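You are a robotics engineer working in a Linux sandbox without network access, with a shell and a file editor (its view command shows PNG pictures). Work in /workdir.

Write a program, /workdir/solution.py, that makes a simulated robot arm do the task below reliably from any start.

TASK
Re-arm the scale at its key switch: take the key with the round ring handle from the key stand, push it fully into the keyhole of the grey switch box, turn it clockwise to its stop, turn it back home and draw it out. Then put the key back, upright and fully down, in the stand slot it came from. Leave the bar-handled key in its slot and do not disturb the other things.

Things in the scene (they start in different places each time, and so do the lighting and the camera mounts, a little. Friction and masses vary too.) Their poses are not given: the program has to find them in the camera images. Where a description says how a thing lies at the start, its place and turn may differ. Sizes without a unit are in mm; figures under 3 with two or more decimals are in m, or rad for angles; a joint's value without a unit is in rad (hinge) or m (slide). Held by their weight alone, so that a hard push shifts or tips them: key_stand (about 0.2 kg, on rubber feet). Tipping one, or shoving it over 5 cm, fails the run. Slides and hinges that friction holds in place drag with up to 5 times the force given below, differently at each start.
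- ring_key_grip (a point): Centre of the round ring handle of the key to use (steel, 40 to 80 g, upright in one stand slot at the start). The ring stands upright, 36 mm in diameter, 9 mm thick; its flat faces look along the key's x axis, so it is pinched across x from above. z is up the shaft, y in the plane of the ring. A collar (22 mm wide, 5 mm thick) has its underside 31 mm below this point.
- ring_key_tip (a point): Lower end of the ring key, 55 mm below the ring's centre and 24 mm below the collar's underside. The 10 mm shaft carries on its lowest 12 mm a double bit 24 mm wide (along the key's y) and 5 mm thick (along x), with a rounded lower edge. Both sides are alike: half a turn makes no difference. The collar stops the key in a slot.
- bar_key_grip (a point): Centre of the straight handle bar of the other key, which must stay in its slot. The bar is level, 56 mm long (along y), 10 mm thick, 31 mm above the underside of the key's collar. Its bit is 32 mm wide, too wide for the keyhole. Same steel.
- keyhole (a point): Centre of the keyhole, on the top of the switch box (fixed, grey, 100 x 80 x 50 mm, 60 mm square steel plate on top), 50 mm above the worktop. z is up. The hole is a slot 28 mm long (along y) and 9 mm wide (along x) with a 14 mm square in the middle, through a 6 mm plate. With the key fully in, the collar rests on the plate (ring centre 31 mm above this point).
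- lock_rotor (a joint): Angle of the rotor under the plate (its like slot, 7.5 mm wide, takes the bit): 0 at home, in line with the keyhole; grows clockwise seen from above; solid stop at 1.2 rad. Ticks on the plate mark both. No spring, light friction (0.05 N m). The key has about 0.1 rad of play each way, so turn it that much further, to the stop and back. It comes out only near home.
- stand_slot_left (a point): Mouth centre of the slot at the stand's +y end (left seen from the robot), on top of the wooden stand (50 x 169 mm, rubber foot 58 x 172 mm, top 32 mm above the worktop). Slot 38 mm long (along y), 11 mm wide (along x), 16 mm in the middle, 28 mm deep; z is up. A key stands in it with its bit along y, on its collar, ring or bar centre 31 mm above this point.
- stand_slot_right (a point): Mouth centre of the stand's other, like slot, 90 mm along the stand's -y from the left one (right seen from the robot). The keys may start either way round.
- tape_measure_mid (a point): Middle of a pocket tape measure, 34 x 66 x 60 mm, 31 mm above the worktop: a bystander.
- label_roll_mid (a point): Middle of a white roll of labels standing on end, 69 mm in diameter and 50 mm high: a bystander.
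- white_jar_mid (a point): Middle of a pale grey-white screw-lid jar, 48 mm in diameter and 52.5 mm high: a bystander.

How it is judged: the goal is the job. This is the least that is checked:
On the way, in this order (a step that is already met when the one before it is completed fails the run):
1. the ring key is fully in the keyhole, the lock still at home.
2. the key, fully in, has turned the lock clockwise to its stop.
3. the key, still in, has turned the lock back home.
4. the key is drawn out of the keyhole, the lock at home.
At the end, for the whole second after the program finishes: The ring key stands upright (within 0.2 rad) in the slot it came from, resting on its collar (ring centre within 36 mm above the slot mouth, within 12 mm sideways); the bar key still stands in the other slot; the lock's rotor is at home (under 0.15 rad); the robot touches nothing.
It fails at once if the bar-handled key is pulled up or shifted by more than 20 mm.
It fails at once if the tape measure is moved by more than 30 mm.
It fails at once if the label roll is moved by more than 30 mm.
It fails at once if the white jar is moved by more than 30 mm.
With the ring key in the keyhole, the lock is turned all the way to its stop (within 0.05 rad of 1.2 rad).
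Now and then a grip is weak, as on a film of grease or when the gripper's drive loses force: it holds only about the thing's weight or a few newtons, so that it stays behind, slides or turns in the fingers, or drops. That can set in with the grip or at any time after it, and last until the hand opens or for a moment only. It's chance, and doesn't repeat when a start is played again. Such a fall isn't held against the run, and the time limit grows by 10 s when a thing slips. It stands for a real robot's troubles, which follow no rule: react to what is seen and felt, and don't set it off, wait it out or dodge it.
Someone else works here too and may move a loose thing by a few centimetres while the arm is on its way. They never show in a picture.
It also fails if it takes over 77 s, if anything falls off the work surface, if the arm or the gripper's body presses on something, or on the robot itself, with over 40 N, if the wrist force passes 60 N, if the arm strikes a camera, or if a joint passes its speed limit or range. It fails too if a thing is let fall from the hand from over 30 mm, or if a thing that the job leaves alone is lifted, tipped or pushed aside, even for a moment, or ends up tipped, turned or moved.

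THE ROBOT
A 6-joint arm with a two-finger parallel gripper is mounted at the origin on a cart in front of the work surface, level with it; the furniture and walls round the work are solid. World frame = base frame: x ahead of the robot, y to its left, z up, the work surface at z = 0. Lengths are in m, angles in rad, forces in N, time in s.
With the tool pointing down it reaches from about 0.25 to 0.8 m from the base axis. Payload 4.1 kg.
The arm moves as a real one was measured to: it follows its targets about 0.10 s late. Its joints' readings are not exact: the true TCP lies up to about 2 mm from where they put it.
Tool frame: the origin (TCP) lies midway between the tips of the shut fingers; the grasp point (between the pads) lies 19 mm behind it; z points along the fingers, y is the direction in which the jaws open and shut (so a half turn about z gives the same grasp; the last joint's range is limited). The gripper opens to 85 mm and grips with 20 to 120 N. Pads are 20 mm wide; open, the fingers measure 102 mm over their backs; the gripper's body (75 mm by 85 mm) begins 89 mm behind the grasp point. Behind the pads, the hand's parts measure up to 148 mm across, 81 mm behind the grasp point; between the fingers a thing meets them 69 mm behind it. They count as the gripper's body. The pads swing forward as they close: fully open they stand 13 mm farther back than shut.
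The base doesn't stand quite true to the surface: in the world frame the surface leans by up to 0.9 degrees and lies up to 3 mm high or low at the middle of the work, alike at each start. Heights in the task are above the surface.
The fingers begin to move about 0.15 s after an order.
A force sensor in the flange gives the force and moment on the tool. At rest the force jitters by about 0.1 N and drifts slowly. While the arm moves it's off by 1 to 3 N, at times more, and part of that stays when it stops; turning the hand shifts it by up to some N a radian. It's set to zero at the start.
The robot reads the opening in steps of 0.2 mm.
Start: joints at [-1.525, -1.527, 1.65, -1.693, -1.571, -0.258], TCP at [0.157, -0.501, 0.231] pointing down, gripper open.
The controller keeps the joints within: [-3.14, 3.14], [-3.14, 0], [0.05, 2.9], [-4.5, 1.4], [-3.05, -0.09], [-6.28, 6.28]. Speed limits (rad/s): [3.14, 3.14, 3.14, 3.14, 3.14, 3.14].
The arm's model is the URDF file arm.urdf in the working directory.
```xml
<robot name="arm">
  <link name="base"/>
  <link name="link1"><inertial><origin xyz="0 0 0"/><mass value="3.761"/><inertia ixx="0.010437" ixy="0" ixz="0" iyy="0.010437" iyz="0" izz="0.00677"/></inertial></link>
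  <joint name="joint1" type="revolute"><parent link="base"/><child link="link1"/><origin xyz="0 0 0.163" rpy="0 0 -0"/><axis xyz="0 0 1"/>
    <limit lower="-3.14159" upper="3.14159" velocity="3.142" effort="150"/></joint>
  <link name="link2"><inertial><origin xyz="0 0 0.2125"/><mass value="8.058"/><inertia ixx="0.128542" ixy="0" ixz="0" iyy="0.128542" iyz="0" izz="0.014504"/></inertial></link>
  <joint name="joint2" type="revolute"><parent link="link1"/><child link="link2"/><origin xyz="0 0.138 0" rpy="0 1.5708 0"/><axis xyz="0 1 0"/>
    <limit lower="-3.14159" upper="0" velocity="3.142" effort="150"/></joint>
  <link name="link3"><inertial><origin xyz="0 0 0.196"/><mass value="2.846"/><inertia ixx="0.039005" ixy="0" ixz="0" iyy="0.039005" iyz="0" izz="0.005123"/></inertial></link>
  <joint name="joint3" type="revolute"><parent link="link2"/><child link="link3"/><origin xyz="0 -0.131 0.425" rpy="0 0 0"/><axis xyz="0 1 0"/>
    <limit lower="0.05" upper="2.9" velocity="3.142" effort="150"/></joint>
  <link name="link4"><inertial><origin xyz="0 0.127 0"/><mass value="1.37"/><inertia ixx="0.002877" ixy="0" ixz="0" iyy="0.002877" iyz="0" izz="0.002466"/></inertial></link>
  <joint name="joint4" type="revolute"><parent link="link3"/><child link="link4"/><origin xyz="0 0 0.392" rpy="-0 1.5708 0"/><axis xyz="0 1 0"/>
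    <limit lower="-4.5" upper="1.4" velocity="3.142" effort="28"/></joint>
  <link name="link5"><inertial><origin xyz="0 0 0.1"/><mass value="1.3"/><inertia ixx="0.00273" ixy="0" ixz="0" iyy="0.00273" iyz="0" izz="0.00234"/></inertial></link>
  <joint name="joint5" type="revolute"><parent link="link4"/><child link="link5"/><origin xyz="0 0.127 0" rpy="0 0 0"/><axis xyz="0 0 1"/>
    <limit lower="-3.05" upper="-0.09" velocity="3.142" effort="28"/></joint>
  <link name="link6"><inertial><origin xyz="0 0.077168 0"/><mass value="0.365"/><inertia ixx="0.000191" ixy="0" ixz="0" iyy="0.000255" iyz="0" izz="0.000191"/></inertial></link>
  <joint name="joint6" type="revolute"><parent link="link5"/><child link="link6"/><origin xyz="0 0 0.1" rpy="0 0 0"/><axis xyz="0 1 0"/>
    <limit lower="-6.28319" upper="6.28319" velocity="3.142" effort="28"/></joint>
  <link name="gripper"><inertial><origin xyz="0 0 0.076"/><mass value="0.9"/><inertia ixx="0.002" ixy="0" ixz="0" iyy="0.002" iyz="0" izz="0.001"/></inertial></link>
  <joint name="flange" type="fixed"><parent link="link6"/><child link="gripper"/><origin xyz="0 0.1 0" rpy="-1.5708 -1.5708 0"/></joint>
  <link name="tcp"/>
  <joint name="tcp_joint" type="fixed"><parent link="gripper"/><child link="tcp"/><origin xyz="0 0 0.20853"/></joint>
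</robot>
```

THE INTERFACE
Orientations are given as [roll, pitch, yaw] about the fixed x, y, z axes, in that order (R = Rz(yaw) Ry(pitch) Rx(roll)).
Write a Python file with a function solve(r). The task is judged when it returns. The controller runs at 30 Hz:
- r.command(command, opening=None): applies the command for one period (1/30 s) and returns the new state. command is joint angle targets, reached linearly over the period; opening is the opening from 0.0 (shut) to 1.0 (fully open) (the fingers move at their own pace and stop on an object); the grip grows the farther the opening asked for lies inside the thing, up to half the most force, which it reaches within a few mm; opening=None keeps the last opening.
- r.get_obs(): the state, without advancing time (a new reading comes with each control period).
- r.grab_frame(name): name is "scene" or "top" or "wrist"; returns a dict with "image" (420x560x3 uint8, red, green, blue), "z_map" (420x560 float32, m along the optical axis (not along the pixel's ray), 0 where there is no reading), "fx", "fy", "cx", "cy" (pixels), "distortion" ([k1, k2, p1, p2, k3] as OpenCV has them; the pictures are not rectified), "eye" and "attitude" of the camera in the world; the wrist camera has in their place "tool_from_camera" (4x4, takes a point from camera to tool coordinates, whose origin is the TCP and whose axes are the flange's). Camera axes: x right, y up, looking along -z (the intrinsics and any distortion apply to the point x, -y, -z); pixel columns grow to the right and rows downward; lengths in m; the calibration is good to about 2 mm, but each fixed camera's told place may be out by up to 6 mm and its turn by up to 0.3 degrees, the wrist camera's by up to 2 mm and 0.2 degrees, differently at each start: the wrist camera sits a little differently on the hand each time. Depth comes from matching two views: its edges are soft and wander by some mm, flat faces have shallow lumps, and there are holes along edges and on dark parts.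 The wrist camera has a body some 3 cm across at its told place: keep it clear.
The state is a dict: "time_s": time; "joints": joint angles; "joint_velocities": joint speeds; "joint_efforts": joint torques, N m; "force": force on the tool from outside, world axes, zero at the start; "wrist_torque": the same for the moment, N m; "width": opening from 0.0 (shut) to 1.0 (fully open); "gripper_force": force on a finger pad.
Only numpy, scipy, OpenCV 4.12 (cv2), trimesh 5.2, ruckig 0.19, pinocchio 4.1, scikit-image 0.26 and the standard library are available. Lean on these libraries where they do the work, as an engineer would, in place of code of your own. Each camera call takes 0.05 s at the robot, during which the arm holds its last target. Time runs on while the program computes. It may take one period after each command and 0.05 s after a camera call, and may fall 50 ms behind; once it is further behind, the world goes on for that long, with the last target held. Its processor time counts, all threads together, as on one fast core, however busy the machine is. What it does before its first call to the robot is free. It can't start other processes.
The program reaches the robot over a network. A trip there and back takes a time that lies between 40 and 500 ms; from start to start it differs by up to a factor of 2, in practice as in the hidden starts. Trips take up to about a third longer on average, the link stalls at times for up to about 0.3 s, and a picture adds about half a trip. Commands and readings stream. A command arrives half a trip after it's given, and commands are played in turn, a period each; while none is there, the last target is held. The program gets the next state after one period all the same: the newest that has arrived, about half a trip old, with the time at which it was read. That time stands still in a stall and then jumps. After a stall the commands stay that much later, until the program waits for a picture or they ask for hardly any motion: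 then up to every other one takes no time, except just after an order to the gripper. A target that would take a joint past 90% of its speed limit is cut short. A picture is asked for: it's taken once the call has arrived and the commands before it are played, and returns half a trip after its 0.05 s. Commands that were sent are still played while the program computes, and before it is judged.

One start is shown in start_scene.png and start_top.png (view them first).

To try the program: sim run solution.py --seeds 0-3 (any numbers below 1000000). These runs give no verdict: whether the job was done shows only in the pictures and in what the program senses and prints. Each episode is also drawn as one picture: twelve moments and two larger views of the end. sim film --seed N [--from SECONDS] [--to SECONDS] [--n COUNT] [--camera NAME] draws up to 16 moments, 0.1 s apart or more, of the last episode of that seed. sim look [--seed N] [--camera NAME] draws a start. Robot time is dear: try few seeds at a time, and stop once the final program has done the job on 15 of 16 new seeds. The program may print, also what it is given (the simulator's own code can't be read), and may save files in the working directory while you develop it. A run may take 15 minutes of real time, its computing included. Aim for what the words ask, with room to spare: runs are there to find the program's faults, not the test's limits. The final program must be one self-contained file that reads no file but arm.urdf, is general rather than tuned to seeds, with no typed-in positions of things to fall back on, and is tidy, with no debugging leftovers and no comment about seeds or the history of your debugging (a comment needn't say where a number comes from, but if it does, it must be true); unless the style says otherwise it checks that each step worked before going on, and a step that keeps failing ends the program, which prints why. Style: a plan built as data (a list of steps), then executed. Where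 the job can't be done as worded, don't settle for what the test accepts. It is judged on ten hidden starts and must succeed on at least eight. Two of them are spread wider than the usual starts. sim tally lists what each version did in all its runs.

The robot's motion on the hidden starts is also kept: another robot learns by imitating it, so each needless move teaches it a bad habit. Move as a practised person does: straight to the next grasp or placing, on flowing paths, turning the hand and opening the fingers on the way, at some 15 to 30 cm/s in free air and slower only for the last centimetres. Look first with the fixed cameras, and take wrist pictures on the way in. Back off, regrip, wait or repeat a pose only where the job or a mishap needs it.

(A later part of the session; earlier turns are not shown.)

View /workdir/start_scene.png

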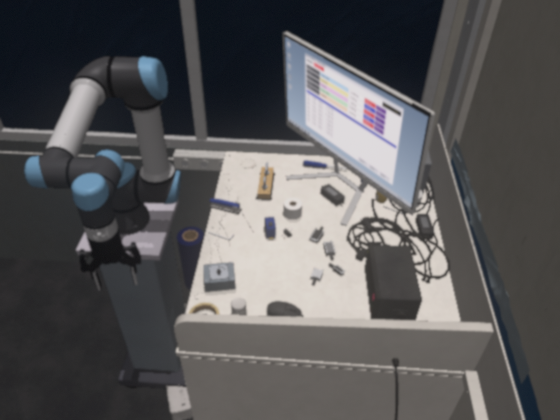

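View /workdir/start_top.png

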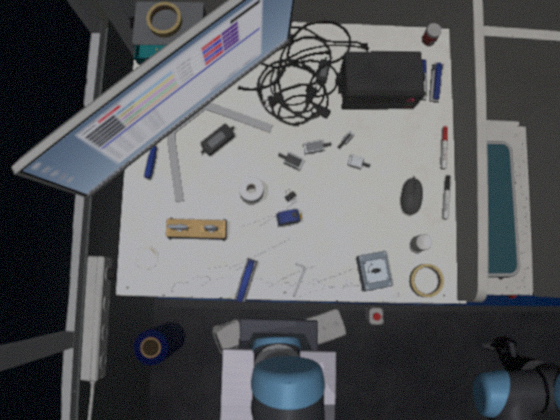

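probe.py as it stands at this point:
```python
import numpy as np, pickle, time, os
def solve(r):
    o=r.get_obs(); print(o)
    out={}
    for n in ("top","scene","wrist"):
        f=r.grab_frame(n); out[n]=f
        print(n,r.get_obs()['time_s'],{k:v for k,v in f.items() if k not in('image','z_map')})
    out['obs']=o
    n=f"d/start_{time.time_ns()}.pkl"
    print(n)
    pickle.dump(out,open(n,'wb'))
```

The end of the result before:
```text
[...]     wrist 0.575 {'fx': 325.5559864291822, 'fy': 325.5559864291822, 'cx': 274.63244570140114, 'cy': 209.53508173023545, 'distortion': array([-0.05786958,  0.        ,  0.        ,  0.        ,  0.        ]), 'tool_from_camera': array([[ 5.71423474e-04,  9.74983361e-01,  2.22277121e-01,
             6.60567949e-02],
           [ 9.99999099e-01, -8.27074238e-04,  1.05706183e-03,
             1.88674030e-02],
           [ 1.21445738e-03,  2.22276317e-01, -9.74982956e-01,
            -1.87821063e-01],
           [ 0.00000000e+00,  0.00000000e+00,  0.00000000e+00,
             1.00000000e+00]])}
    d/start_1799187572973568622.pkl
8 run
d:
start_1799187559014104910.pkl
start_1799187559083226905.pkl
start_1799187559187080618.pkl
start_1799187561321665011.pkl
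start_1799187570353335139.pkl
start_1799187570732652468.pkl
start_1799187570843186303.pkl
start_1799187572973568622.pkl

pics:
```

```bash
cd /workdir; i=0; for n in 559187080618 559083226905 561321665011 559014104910 570732652468 570843186303 570353335139 572973568622; do mv d/start_1799187$n.pkl d/s$i.pkl; i=$((i+1)); done
cat > v.py <<'E'
import pickle,numpy as np,cv2
from scipy.spatial.transform import Rotation as Ro
def cloud(f,T=None):
    if T is None:
        T=np.eye(4);T[:3,:3]=Ro.from_euler('xyz',f['attitude']).as_matrix();T[:3,3]=f['eye']
    K=np.array([[f['fx'],0,f['cx']],[0,f['fy'],f['cy']],[0,0,1]])
    u,v=np.meshgrid(np.arange(560.),np.arange(420.))
    n=cv2.undistortPoints(np.stack([u,v],-1).reshape(-1,1,2),K,f['distortion']).reshape(420,560,2)
    z=f['z_map']
    P=np.stack([n[...,0]*z,-n[...,1]*z,-z],-1)@T[:3,:3].T+T[:3,3]
    P[z==0]=np.nan
    return P
E
python3 -c "
from v import *
F=[pickle.load(open(f'd/s{i}.pkl','rb')) for i in range(8)]
ims=[cv2.resize(f['top']['image'][100:320,90:490,::-1],None,fx=2,fy=2,interpolation=cv2.INTER_CUBIC) for f in F]
cv2.imwrite('a.png',np.vstack([np.hstack(ims[i:i+2]) for i in range(0,8,2)]))
P=cloud(F[0]['top']);Q=cloud(F[0]['scene'])
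c=lambda z,a,b:cv2.resize(cv2.applyColorMap(np.clip(np.nan_to_num((z-a)/(b-a))*255,0,255).astype('uint8'),cv2.COLORMAP_TURBO),None,fx=1.6,fy=1.6,interpolation=0)
cv2.imwrite('b.png',np.vstack([np.hstack([c(P[...,2],-.02,.09),c(P[...,2],-.1,.6)]),np.hstack([c(Q[...,2],-.02,.09),cv2.resize(F[0]['wrist']['image'][...,::-1],None,fx=1.6,fy=1.6)])]))
for p in [(290,480),(200,480),(20,480),(170,20),(190,88),(229,196),(271,375),(290,130),(295,450),(80,150)]:print(p,P[p])
"
```

View /workdir/a.png

View /workdir/b.png

```text
(290, 480) [ 0.33265993 -0.50616788  0.10858323]
(200, 480) [ 0.56988473 -0.50648843  0.13229927]
(20, 480) [ 1.05097109 -0.51202518  0.1949632 ]
(170, 20) [0.56542538 0.51398936 0.50766068]
(190, 88) [0.57861957 0.49931768 0.20872487]
(229, 196) [ 0.5025441   0.26349399 -0.0031801 ]
(271, 375) [ 0.38437492 -0.2455191   0.00805112]
(290, 130) [ 3.27938889e-01  4.47020525e-01 -2.66985599e-05]
(295, 450) [ 3.15481186e-01 -4.62637162e-01  1.25441989e-04]
(80, 150) [0.75130212 0.2813977  0.47960627]
```

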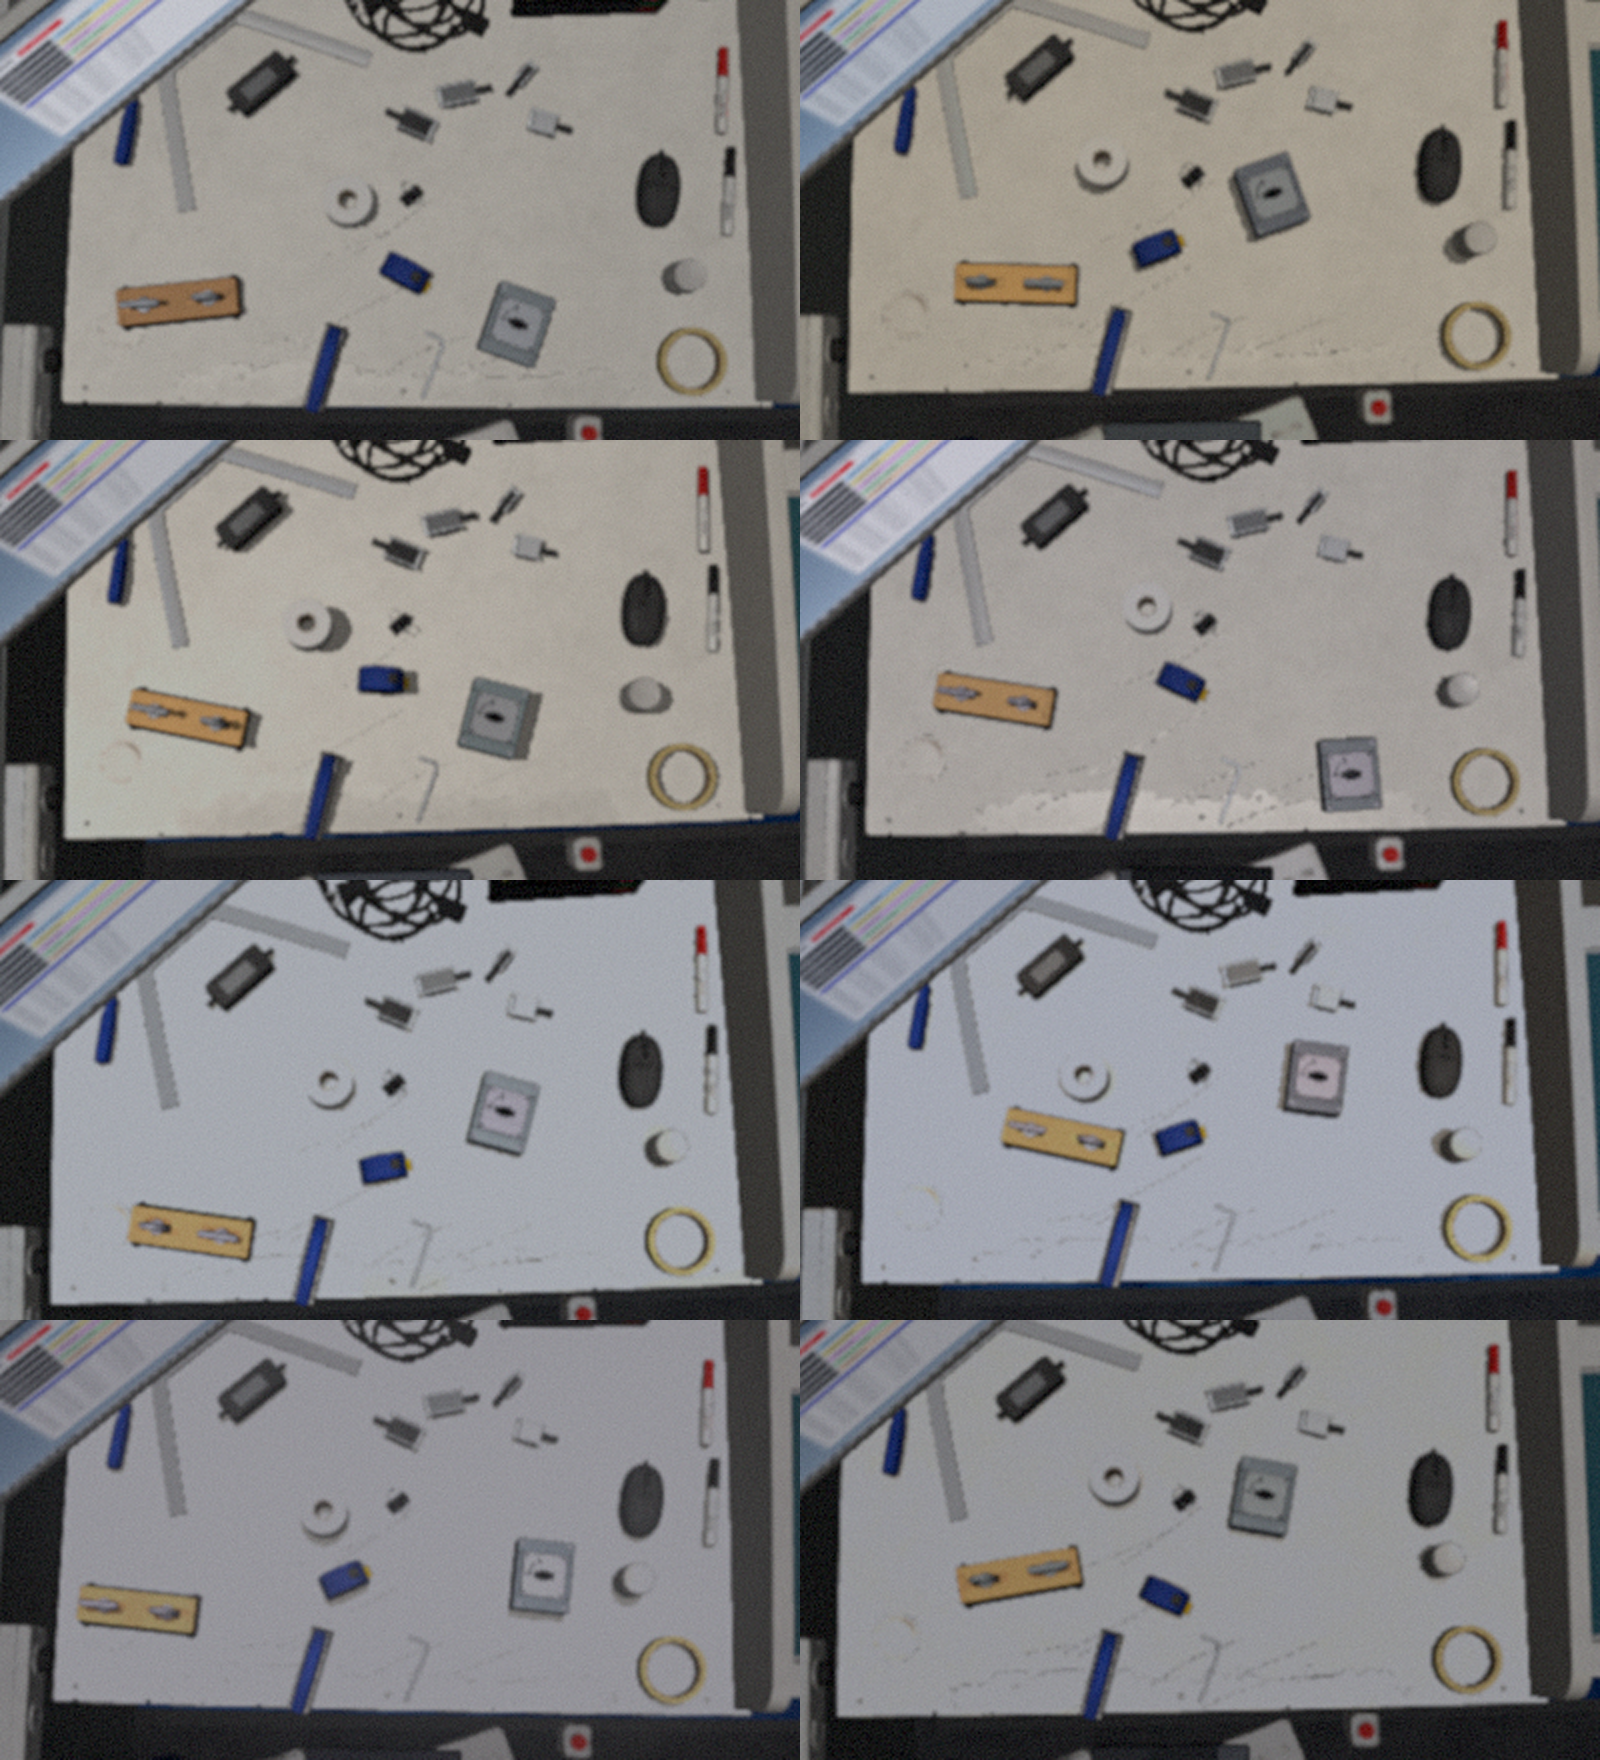

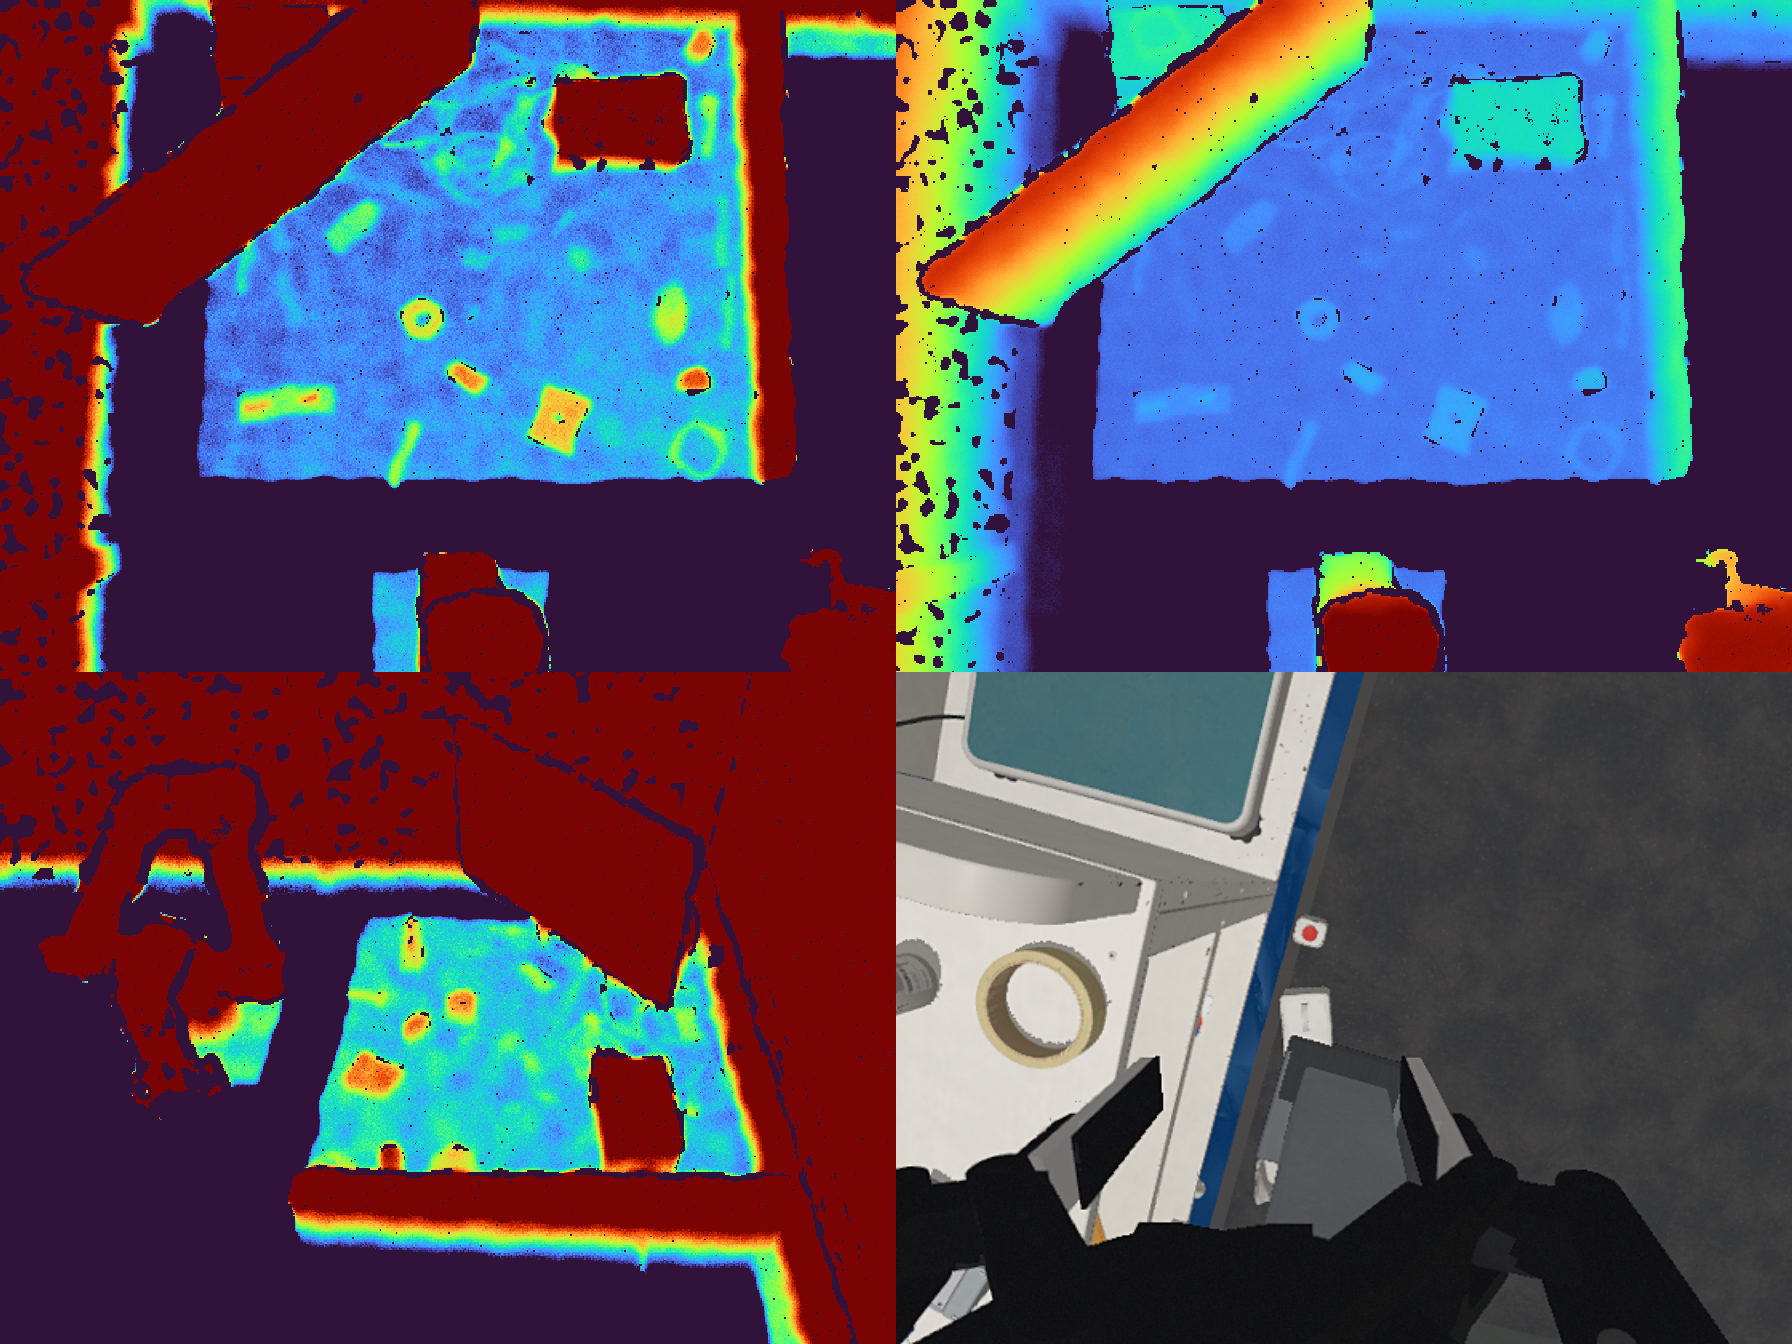

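```bash
cd /workdir; cat > t1.py <<'E'
from v import *
F=[pickle.load(open(f'd/s{i}.pkl','rb')) for i in range(8)]
for f in F:
  for c in('top','scene'):
    P=cloud(f[c]).reshape(-1,3);P=P[np.isfinite(P[:,0])]
    Q=P[(P[:,0]>.33)&(P[:,0]<.8)&(abs(P[:,1])<.42)&(abs(P[:,2])<.03)]
    for t in(.015,.008,.005,.005):
        A=np.c_[Q[:,0]-.5,Q[:,1],np.ones(len(Q))];k=np.linalg.lstsq(A,Q[:,2],rcond=None)[0];Q=Q[abs(A@k-Q[:,2])<t]
    print(c,k.round(4),end=' ')
    W=P[(P[:,1]<-.44)&(P[:,1]>-.6)&(P[:,0]>.27)&(P[:,0]<.5)&(P[:,2]>.1)]
  print(np.percentile(W,[1,99],axis=0).round(3).ravel())
ims=[cv2.resize(f['wrist']['image'][220:350,70:390,::-1],None,fx=3,fy=3,interpolation=0) for f in F]
cv2.imwrite('a.png',np.vstack([np.hstack(ims[i:i+2]) for i in range(0,8,2)]))
import pinocchio as pin
m=pin.buildModelFromUrdf('arm.urdf');d=m.createData();pin.framesForwardKinematics(m,d,F[0]['obs']['joints']);print(d.oMf[m.getFrameId('tcp')])
E
python3 t1.py
```

View /workdir/a.png

```text
top [-0.0114 -0.0101  0.0012] scene [-0.0116 -0.0014  0.0132] [ 0.314 -0.539  0.101  0.498 -0.489  0.18 ]
top [-0.0111 -0.0064  0.0015] scene [-0.004  -0.0078  0.0067] [ 0.323 -0.541  0.102  0.498 -0.481  0.176]
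top [-0.0084 -0.0066 -0.0019] scene [-0.0064 -0.0012 -0.0003] [ 0.306 -0.531  0.101  0.498 -0.484  0.17 ]
top [-0.0098 -0.0139  0.0108] scene [-0.0074 -0.0091  0.003 ] [ 0.312 -0.546  0.101  0.499 -0.501  0.172]
top [-0.016  -0.0094 -0.0036] scene [-0.0103 -0.0084  0.0005] [ 0.307 -0.541  0.101  0.498 -0.497  0.176]
top [-0.0124 -0.01   -0.0098] scene [-0.0097 -0.0116  0.0025] [ 0.313 -0.543  0.101  0.498 -0.5    0.173]
top [-0.0093 -0.0131  0.009 ] scene [-0.0086 -0.0092  0.0098] [ 0.314 -0.544  0.101  0.498 -0.493  0.18 ]
top [-0.0064 -0.0103 -0.0012] scene [-0.0186 -0.0094 -0.003 ] [ 0.31  -0.534  0.1    0.498 -0.473  0.165]
  R =
    0.299187    -0.954195 -1.44638e-05
   -0.954195    -0.299187   0.00015824
-0.000155319  -3.3542e-05           -1
  p =   0.15703 -0.500928   0.23113
```

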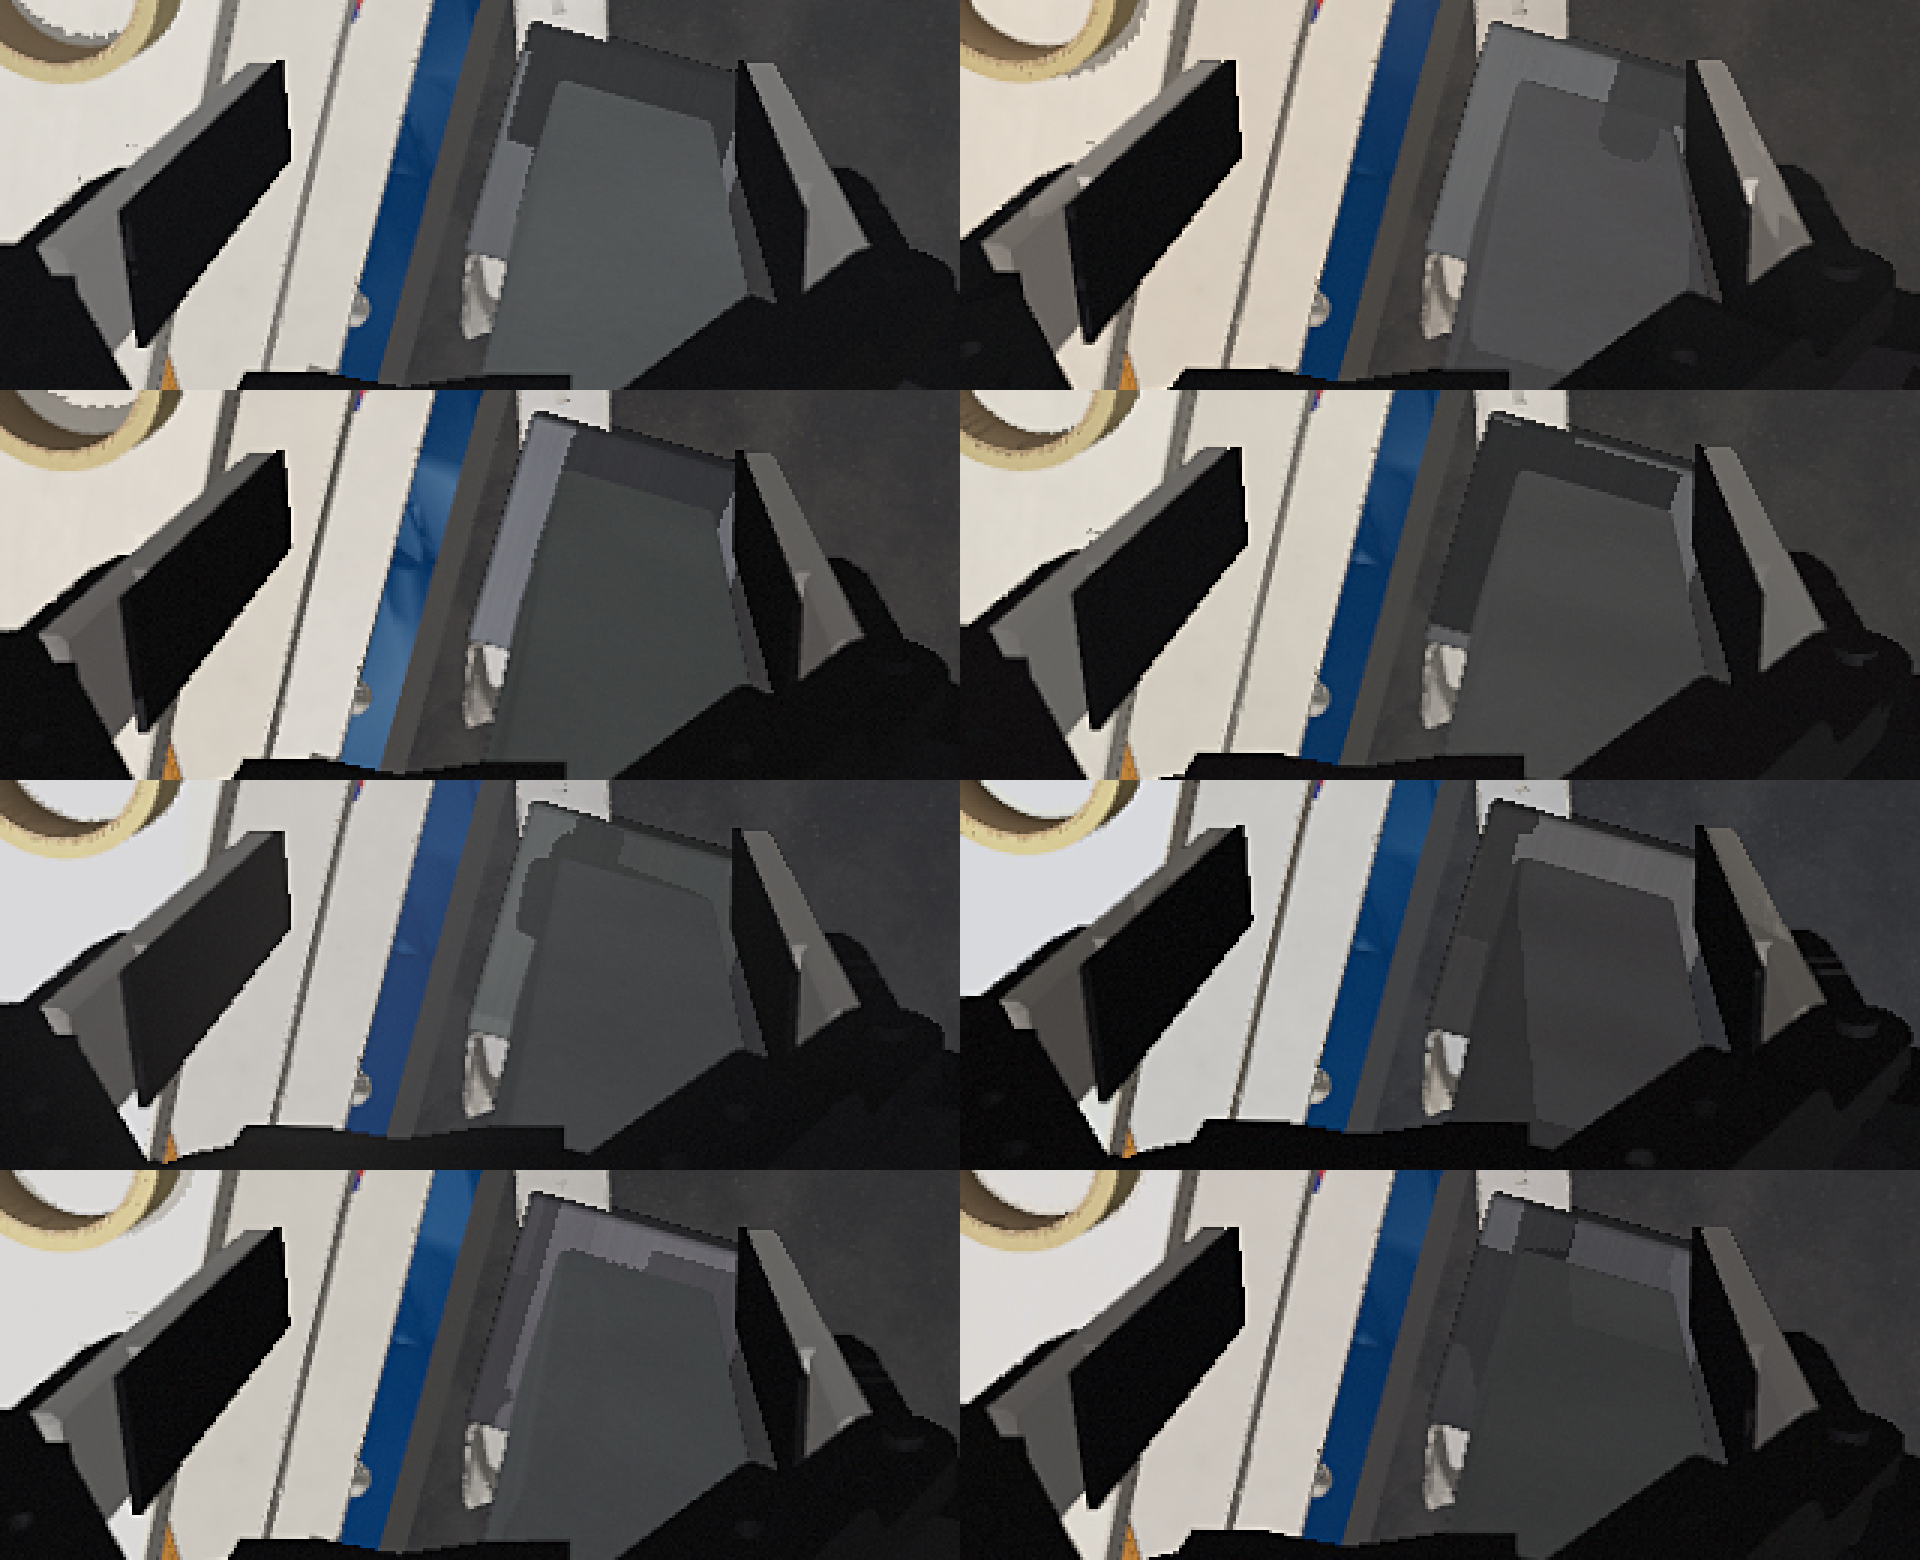

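```bash
cd /workdir; cat > base.py <<'E'
import cv2
import numpy as np
import pinocchio as pin
from ruckig import InputParameter, Ruckig, Trajectory
from scipy import ndimage
from scipy.optimize import least_squares
from scipy.spatial.transform import Rotation

cv2.setNumThreads(1)

DT = 1 / 30
MM = 1e-3
MODEL = pin.buildModelFromUrdf("arm.urdf")
DATA = MODEL.createData()
TCP = MODEL.getFrameId("tcp")

class Abort(Exception): pass

def shift(x=0.0, y=0.0, z=0.0):
    T = np.eye(4)
    T[:3, 3] = x, y, z
    return T

def spin(x=0.0, y=0.0, z=0.0):
    T = np.eye(4)
    T[:3, :3] = pin.exp3(np.array([x, y, z], float))
    return T

def apply(T, points):
    return points @ T[:3, :3].T + T[:3, 3]

def forward(q):
    pin.framesForwardKinematics(MODEL, DATA, np.asarray(q, float))
    return DATA.oMf[TCP].homogeneous.copy()

def inverse(T, q):
    for _ in range(30):
        error = pin.log6(pin.SE3(np.linalg.inv(forward(q)) @ T)).vector
        if np.abs(error).max() < 1e-6:
            return q
        q = q + np.linalg.solve(pin.computeFrameJacobian(MODEL, DATA, q, TCP), error)
    raise Abort("a pose is out of the arm's reach")

def profile(distance, angle, speed, turn_speed):
    scale = lambda linear, angular: 1 / max(distance / linear, angle / angular, 1e-4)
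    job = InputParameter(1)
    job.current_position, job.target_position = [0.0], [1.0]
    job.max_velocity = [scale(speed, turn_speed)]
    job.max_acceleration = [scale(0.7, 4.0)]
    job.max_jerk = [scale(4.0, 25.0)]
    motion = Trajectory(1)
    Ruckig(1).calculate(job, motion)
    ticks = int(np.ceil(motion.duration / DT))
    return np.array([motion.at_time(t)[0][0] for t in np.linspace(0, motion.duration, ticks + 1)[1:]])

def path(start, legs):
    parts, last, begin = [], start, 0
    for goal, speed, blend in legs:
        move = goal[:3, 3] - last[:3, 3]
        turn = pin.log3(goal[:3, :3] @ last[:3, :3].T)
        length = np.linalg.norm(move)
        share = profile(length, np.linalg.norm(turn), speed, 1.0)
        parts.append((begin, share, move, turn))
        begin += int(np.sum((1 - share) * length >= blend))
        last = goal
    for tick in range(max(b + len(s) for b, s, _, _ in parts)):
        T = start.copy()
        for begin, share, move, turn in parts:
            if tick >= begin:
                s = share[min(tick - begin, len(share) - 1)]
                T[:3, 3] += s * move
                T[:3, :3] = pin.exp3(s * turn) @ T[:3, :3]
        yield T

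RAYS={}
class View:
    def __init__(self, frame, pose):
        self.image = frame["image"]
        self.depth = frame["z_map"]
        self.K = np.array([[frame["fx"], 0, frame["cx"]], [0, frame["fy"], frame["cy"]], [0, 0, 1]])
        self.distortion = np.asarray(frame["distortion"], float)
        self.pose = pose @ spin(x=np.pi)
    def project(self, points):
        p = apply(np.linalg.inv(self.pose), points)
        x, y = p[..., 0] / p[..., 2], p[..., 1] / p[..., 2]
        k1,k2,p1,p2,k3 = self.distortion
        r2 = x*x+y*y
        g = 1 + r2*(k1+r2*(k2+r2*k3))
        u = x*g + 2*p1*x*y + p2*(r2+2*x*x); v = y*g + p1*(r2+2*y*y)+2*p2*x*y
        return np.stack([self.K[0,0]*u+self.K[0,2], self.K[1,1]*v+self.K[1,2]], -1)
    def cloud(self, stride=1):
        rows, cols = np.nonzero(self.depth[::stride, ::stride] > 0)
        rows, cols = rows * stride, cols * stride
        rays = cv2.undistortPoints(np.c_[cols, rows].astype(np.float32)[:, None], self.K, self.distortion)[:, 0]
        points = np.c_[rays, np.ones(len(rays))] * self.depth[rows, cols, None]
        return apply(self.pose, points), self.image[rows, cols].astype(np.float32)

def fixed_view(frame):
    pose = shift(*frame["eye"])
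    pose[:3, :3] = Rotation.from_euler("xyz", frame["attitude"]).as_matrix()
    return View(frame, pose)

def find_worktop(points):
    near = points[(np.abs(points[:, 2]) < 0.03) & (points[:, 0] > 0.25) & (np.hypot(points[:, 0], points[:, 1]) < 0.9)][::3]
    for tolerance in (0.015, 0.008, 0.005, 0.005):
        A = np.c_[near[:, :2], np.ones(len(near))]
        plane = np.linalg.lstsq(A, near[:, 2], rcond=None)[0]
        near = near[np.abs(A @ plane - near[:, 2]) < tolerance]
    return shift(z=plane[2]) @ spin(plane[1], -plane[0])

def find_block(points, belongs, size):
    cell, origin, shape = 4 * MM, np.array([0.2, -0.6]), (160, 300)
    index = np.round((points[:, :2] - origin) / cell).astype(int)
    inside = np.all((index >= 0) & (index < shape), axis=1)
    flat = np.ravel_multi_index(index[inside].T, shape)
    count = np.bincount(flat, minlength=np.prod(shape))
    grid = (np.bincount(flat, belongs[inside], len(count)) / np.maximum(count, 1)).reshape(shape).astype(np.float32)
    half = int(np.hypot(*size) / 2 / cell) + 4
    gx, gy = np.mgrid[-half:half + 1, -half:half + 1] * cell
    best = (-1, None)
    for yaw in np.radians(np.arange(-90, 90, 5)):
        c, s = np.cos(yaw), np.sin(yaw)
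        out = np.maximum(np.abs(c * gx + s * gy) - size[0] / 2, np.abs(c * gy - s * gx) - size[1] / 2)
        top, rim = out < 0, (out >= 0) & (out < 3 * cell)
        score = cv2.filter2D(grid, -1, (top / top.sum() - rim / rim.sum()).astype(np.float32))
        _, peak, _, (col, row) = cv2.minMaxLoc(score)
        if peak > best[0]:
            best = (peak, shift(*(origin + cell * np.array([row, col]))) @ spin(z=yaw))
    return best

def survey(view):
    points, colours = view.cloud()
    top = find_worktop(points)
    points = apply(np.linalg.inv(top), points)
    h = points[:, 2]
    keep=(h>-0.02)&(h<0.1); points,colours,h=points[keep],colours[keep],h[keep]
    colours = colours / np.median(colours[np.abs(h) < 0.005], axis=0)
    warmth = (colours[:, 0] - colours[:, 2]) / (colours[:, 0] + colours[:, 2] + 0.05)
    s1, stand = find_block(points, (h > 0.012) & (warmth > 0.12), (0.05, 0.169))
    s2, box = find_block(points, (np.abs(h - 0.05) < 0.022) & (np.abs(warmth) < 0.2), (0.1, 0.08))
    print('scores',s1,s2)
    return top, top @ stand @ shift(z=0.032), top @ box @ shift(z=0.05)
E
cat > t2.py <<'E'
from base import *
import pickle,time
for i in range(8):
    f=pickle.load(open(f'd/s{i}.pkl','rb'));t=time.process_time()
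    top,s,b=survey(fixed_view(f['top']))
    print(time.process_time()-t,[(T[:3,3].round(3),round(np.arctan2(T[1,0],T[0,0]),2)) for T in(s,b)])
E
python3 t2.py
(cat base.py; cat <<'E'
import pickle,time
def solve(r):
    f=r.grab_frame('top'); top,stand,box=survey(fixed_view(f))
    st={'q':np.array(r.get_obs()['joints'])}; out={'top':f,'stand':stand,'box':box,'table':top,'pics':[],'log':[]}
    DOWN=spin(z=-np.pi/2)@spin(x=np.pi)
    def go(T,op=None):
        for P in path(forward(st['q']),[(T,0.28,0)]):
            st['q']=inverse(P,st['q']); out['log'].append((st['q'],r.command(st['q'],op)))
    def pic():
        for _ in range(4): out['log'].append((st['q'],r.command(st['q'])))
        f=r.grab_frame('wrist'); o=r.get_obs(); out['pics'].append((f,o,st['q']))
        print(o['time_s'],(forward(o['joints'])-forward(st['q']))[:3,3]*1e3,o['force'],o['width'])
    go(stand@shift(z=.11)@DOWN,0.5);pic()
    go(stand@shift(y=.045,z=.07)@DOWN);pic()
    go(stand@shift(y=-.045,z=.07)@DOWN);pic()
    go(box@shift(z=.07)@DOWN,0.11);pic()
    go(box@shift(z=.05)@DOWN,0.5);pic()
    go(box@shift(z=.05)@spin(z=-1.3)@DOWN);pic()
    pickle.dump(out,open(f"d/p_{f['eye'][0]:.4f}.pkl",'wb'))
E
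) > probe.py; sim run probe.py --seeds 0-2; ls d pics
```

```text
scores 0.7121190428733826 0.8838661313056946
0.6890069510000001 [(array([0.44 , 0.308, 0.03 ]), np.float64(0.09)), (array([ 0.412, -0.167,  0.054]), np.float64(-0.35))]
scores 0.7485385537147522 0.8505933284759521
0.751205219 [(array([0.436, 0.24 , 0.032]), np.float64(-0.0)), (array([ 0.552, -0.12 ,  0.052]), np.float64(0.35))]
scores 0.6962817907333374 0.8065788745880127
0.7467565899999999 [(array([0.464, 0.292, 0.028]), np.float64(-0.26)), (array([ 0.452, -0.144,  0.05 ]), np.float64(-0.26))]
scores 0.7399913668632507 0.8431808352470398
0.735321243 [(array([0.484, 0.276, 0.039]), np.float64(-0.17)), (array([ 0.372, -0.223,  0.065]), np.float64(0.09))]
scores 0.7254932522773743 0.8708670139312744
0.7326553999999996 [(array([0.384, 0.268, 0.027]), np.float64(-0.17)), (array([ 0.537, -0.172,  0.048]), np.float64(-0.26))]
scores 0.687373161315918 0.751136839389801
0.7041040680000004 [(array([0.496, 0.176, 0.02 ]), np.float64(-0.17)), (array([ 0.577, -0.187,  0.042]), np.float64(-0.09))]
scores 0.7068793773651123 0.7939741015434265
0.6878761289999993 [(array([0.424, 0.348, 0.037]), np.float64(-0.09)), (array([ 0.484, -0.227,  0.062]), np.float64(-0.09))]
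scores 0.7501311302185059 0.8082635402679443
0.7046822060000002 [(array([0.488, 0.216, 0.029]), np.float64(0.17)), (array([ 0.596, -0.131,  0.05 ]), np.float64(-0.17))]
seed 0: ran (13.52 s, 0.22 s of it while the program computed)
  peaks (forces smoothed over 0.04 s; joint_speed as a share of its limit): {'wrist_N': 1.18, 'joint_speed': 0.32}
  printed:
    scores 0.7121190428733826 0.8838661313056946
    4.35 [ 0.01209661 -0.00141524 -0.02968906] [ 0.92077222 -0.68341561 -0.16526827] 0.5009953161592505
    5.4833 [-0.00153241 -0.00130007 -0.0141443 ] [ 0.99234142 -0.33242693 -0.06978535] 0.5009953161592505
    6.7583 [ 0.01745654 -0.02191077  0.01698963] [ 0.74518313  0.31835148 -0.01711763] 0.5009953161592505
    9.2167 [-0.01039687 -0.00118658 -0.01360523] [ 2.29754359 -1.54704182 -0.11134531] 0.11077283372365339
    10.1083 [-0.00442361  0.00837883 -0.00198746] [ 2.16062362 -1.47153079  0.42117613] 0.5009953161592505
    12.1833 [-0.0215993   0.022251   -0.01325881] [ 3.23799396 -7.27143293  0.14317577] 0.5009953161592505
seed 1: ran (12.58 s, 0.14 s of it while the program computed)
  peaks (forces smoothed over 0.04 s; joint_speed as a share of its limit): {'wrist_N': 1.05, 'joint_speed': 0.32}
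  printed:
    scores 0.7485385537147522 0.8505933284759521
    3.975 [-0.02151338  0.01530319 -0.00252677] [-1.06355702 -0.30043358  0.08762177] 0.5009953161592505
    5.0667 [-0.02181463  0.01308524 -0.00779003] [-0.69284102 -1.02239641  0.5193947 ] 0.5009953161592505
    6.2917 [ 0.02728152 -0.00894082  0.02975439] [-0.88004746  0.42950566 -0.0853635 ] 0.5009953161592505
    8.375 [-0.01958581 -0.01436572 -0.00252761] [-0.125134    0.76683709  0.07105731] 0.11077283372365339
    9.225 [-0.03102026  0.01603263 -0.02588612] [0.60271481 0.18407695 0.39548464] 0.5009953161592505
    11.2417 [-0.00747017  0.02687545 -0.01213061] [-3.70532245  0.35480414  0.00713517] 0.5009953161592505
seed 2: ran (13.22 s, 0.14 s of it while the program computed)
  peaks (forces smoothed over 0.04 s; joint_speed as a share of its limit): {'wrist_N': 1.42, 'joint_speed': 0.34}
  printed:
    scores 0.6962817907333374 0.8065788745880127
    4.3167 [-0.02358156 -0.00200987 -0.06188626] [-0.75284714 -0.79955838  0.46919208] 0.5009953161592505
    5.4833 [-0.04303533  0.00188431 -0.02398012] [-0.81743543 -0.32180092  0.37898502] 0.5009953161592505
    6.6917 [0.0126584  0.01475954 0.02964676] [-0.67371807 -0.38454639 -0.03895366] 0.5009953161592505
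    8.975 [-0.01143316  0.00170465 -0.00892559] [ 0.05602681 -0.56246868  0.10353471] 0.11077283372365339
    9.8833 [ 0.01417741 -0.01441741  0.01935616] [-0.24441658 -0.34212174  0.47290827] 0.5009953161592505
    11.8917 [-0.02249061  0.01095066 -0.01781253] [-1.5473406  -0.67734529  0.35484952] 0.5009953161592505
seed 0 drawn, picture: /workdir/pics/film_11_0.png
seed 1 drawn, picture: /workdir/pics/film_11_1.png
seed 2 drawn, picture: /workdir/pics/film_11_2.png
3 run
d:
p_0.3638.pkl
p_0.3772.pkl
p_0.3775.pkl
s0.pkl
s1.pkl
s2.pkl
s3.pkl
s4.pkl
s5.pkl
s6.pkl
s7.pkl

pics:
film_11_0.png
film_11_1.png
film_11_2.png
```

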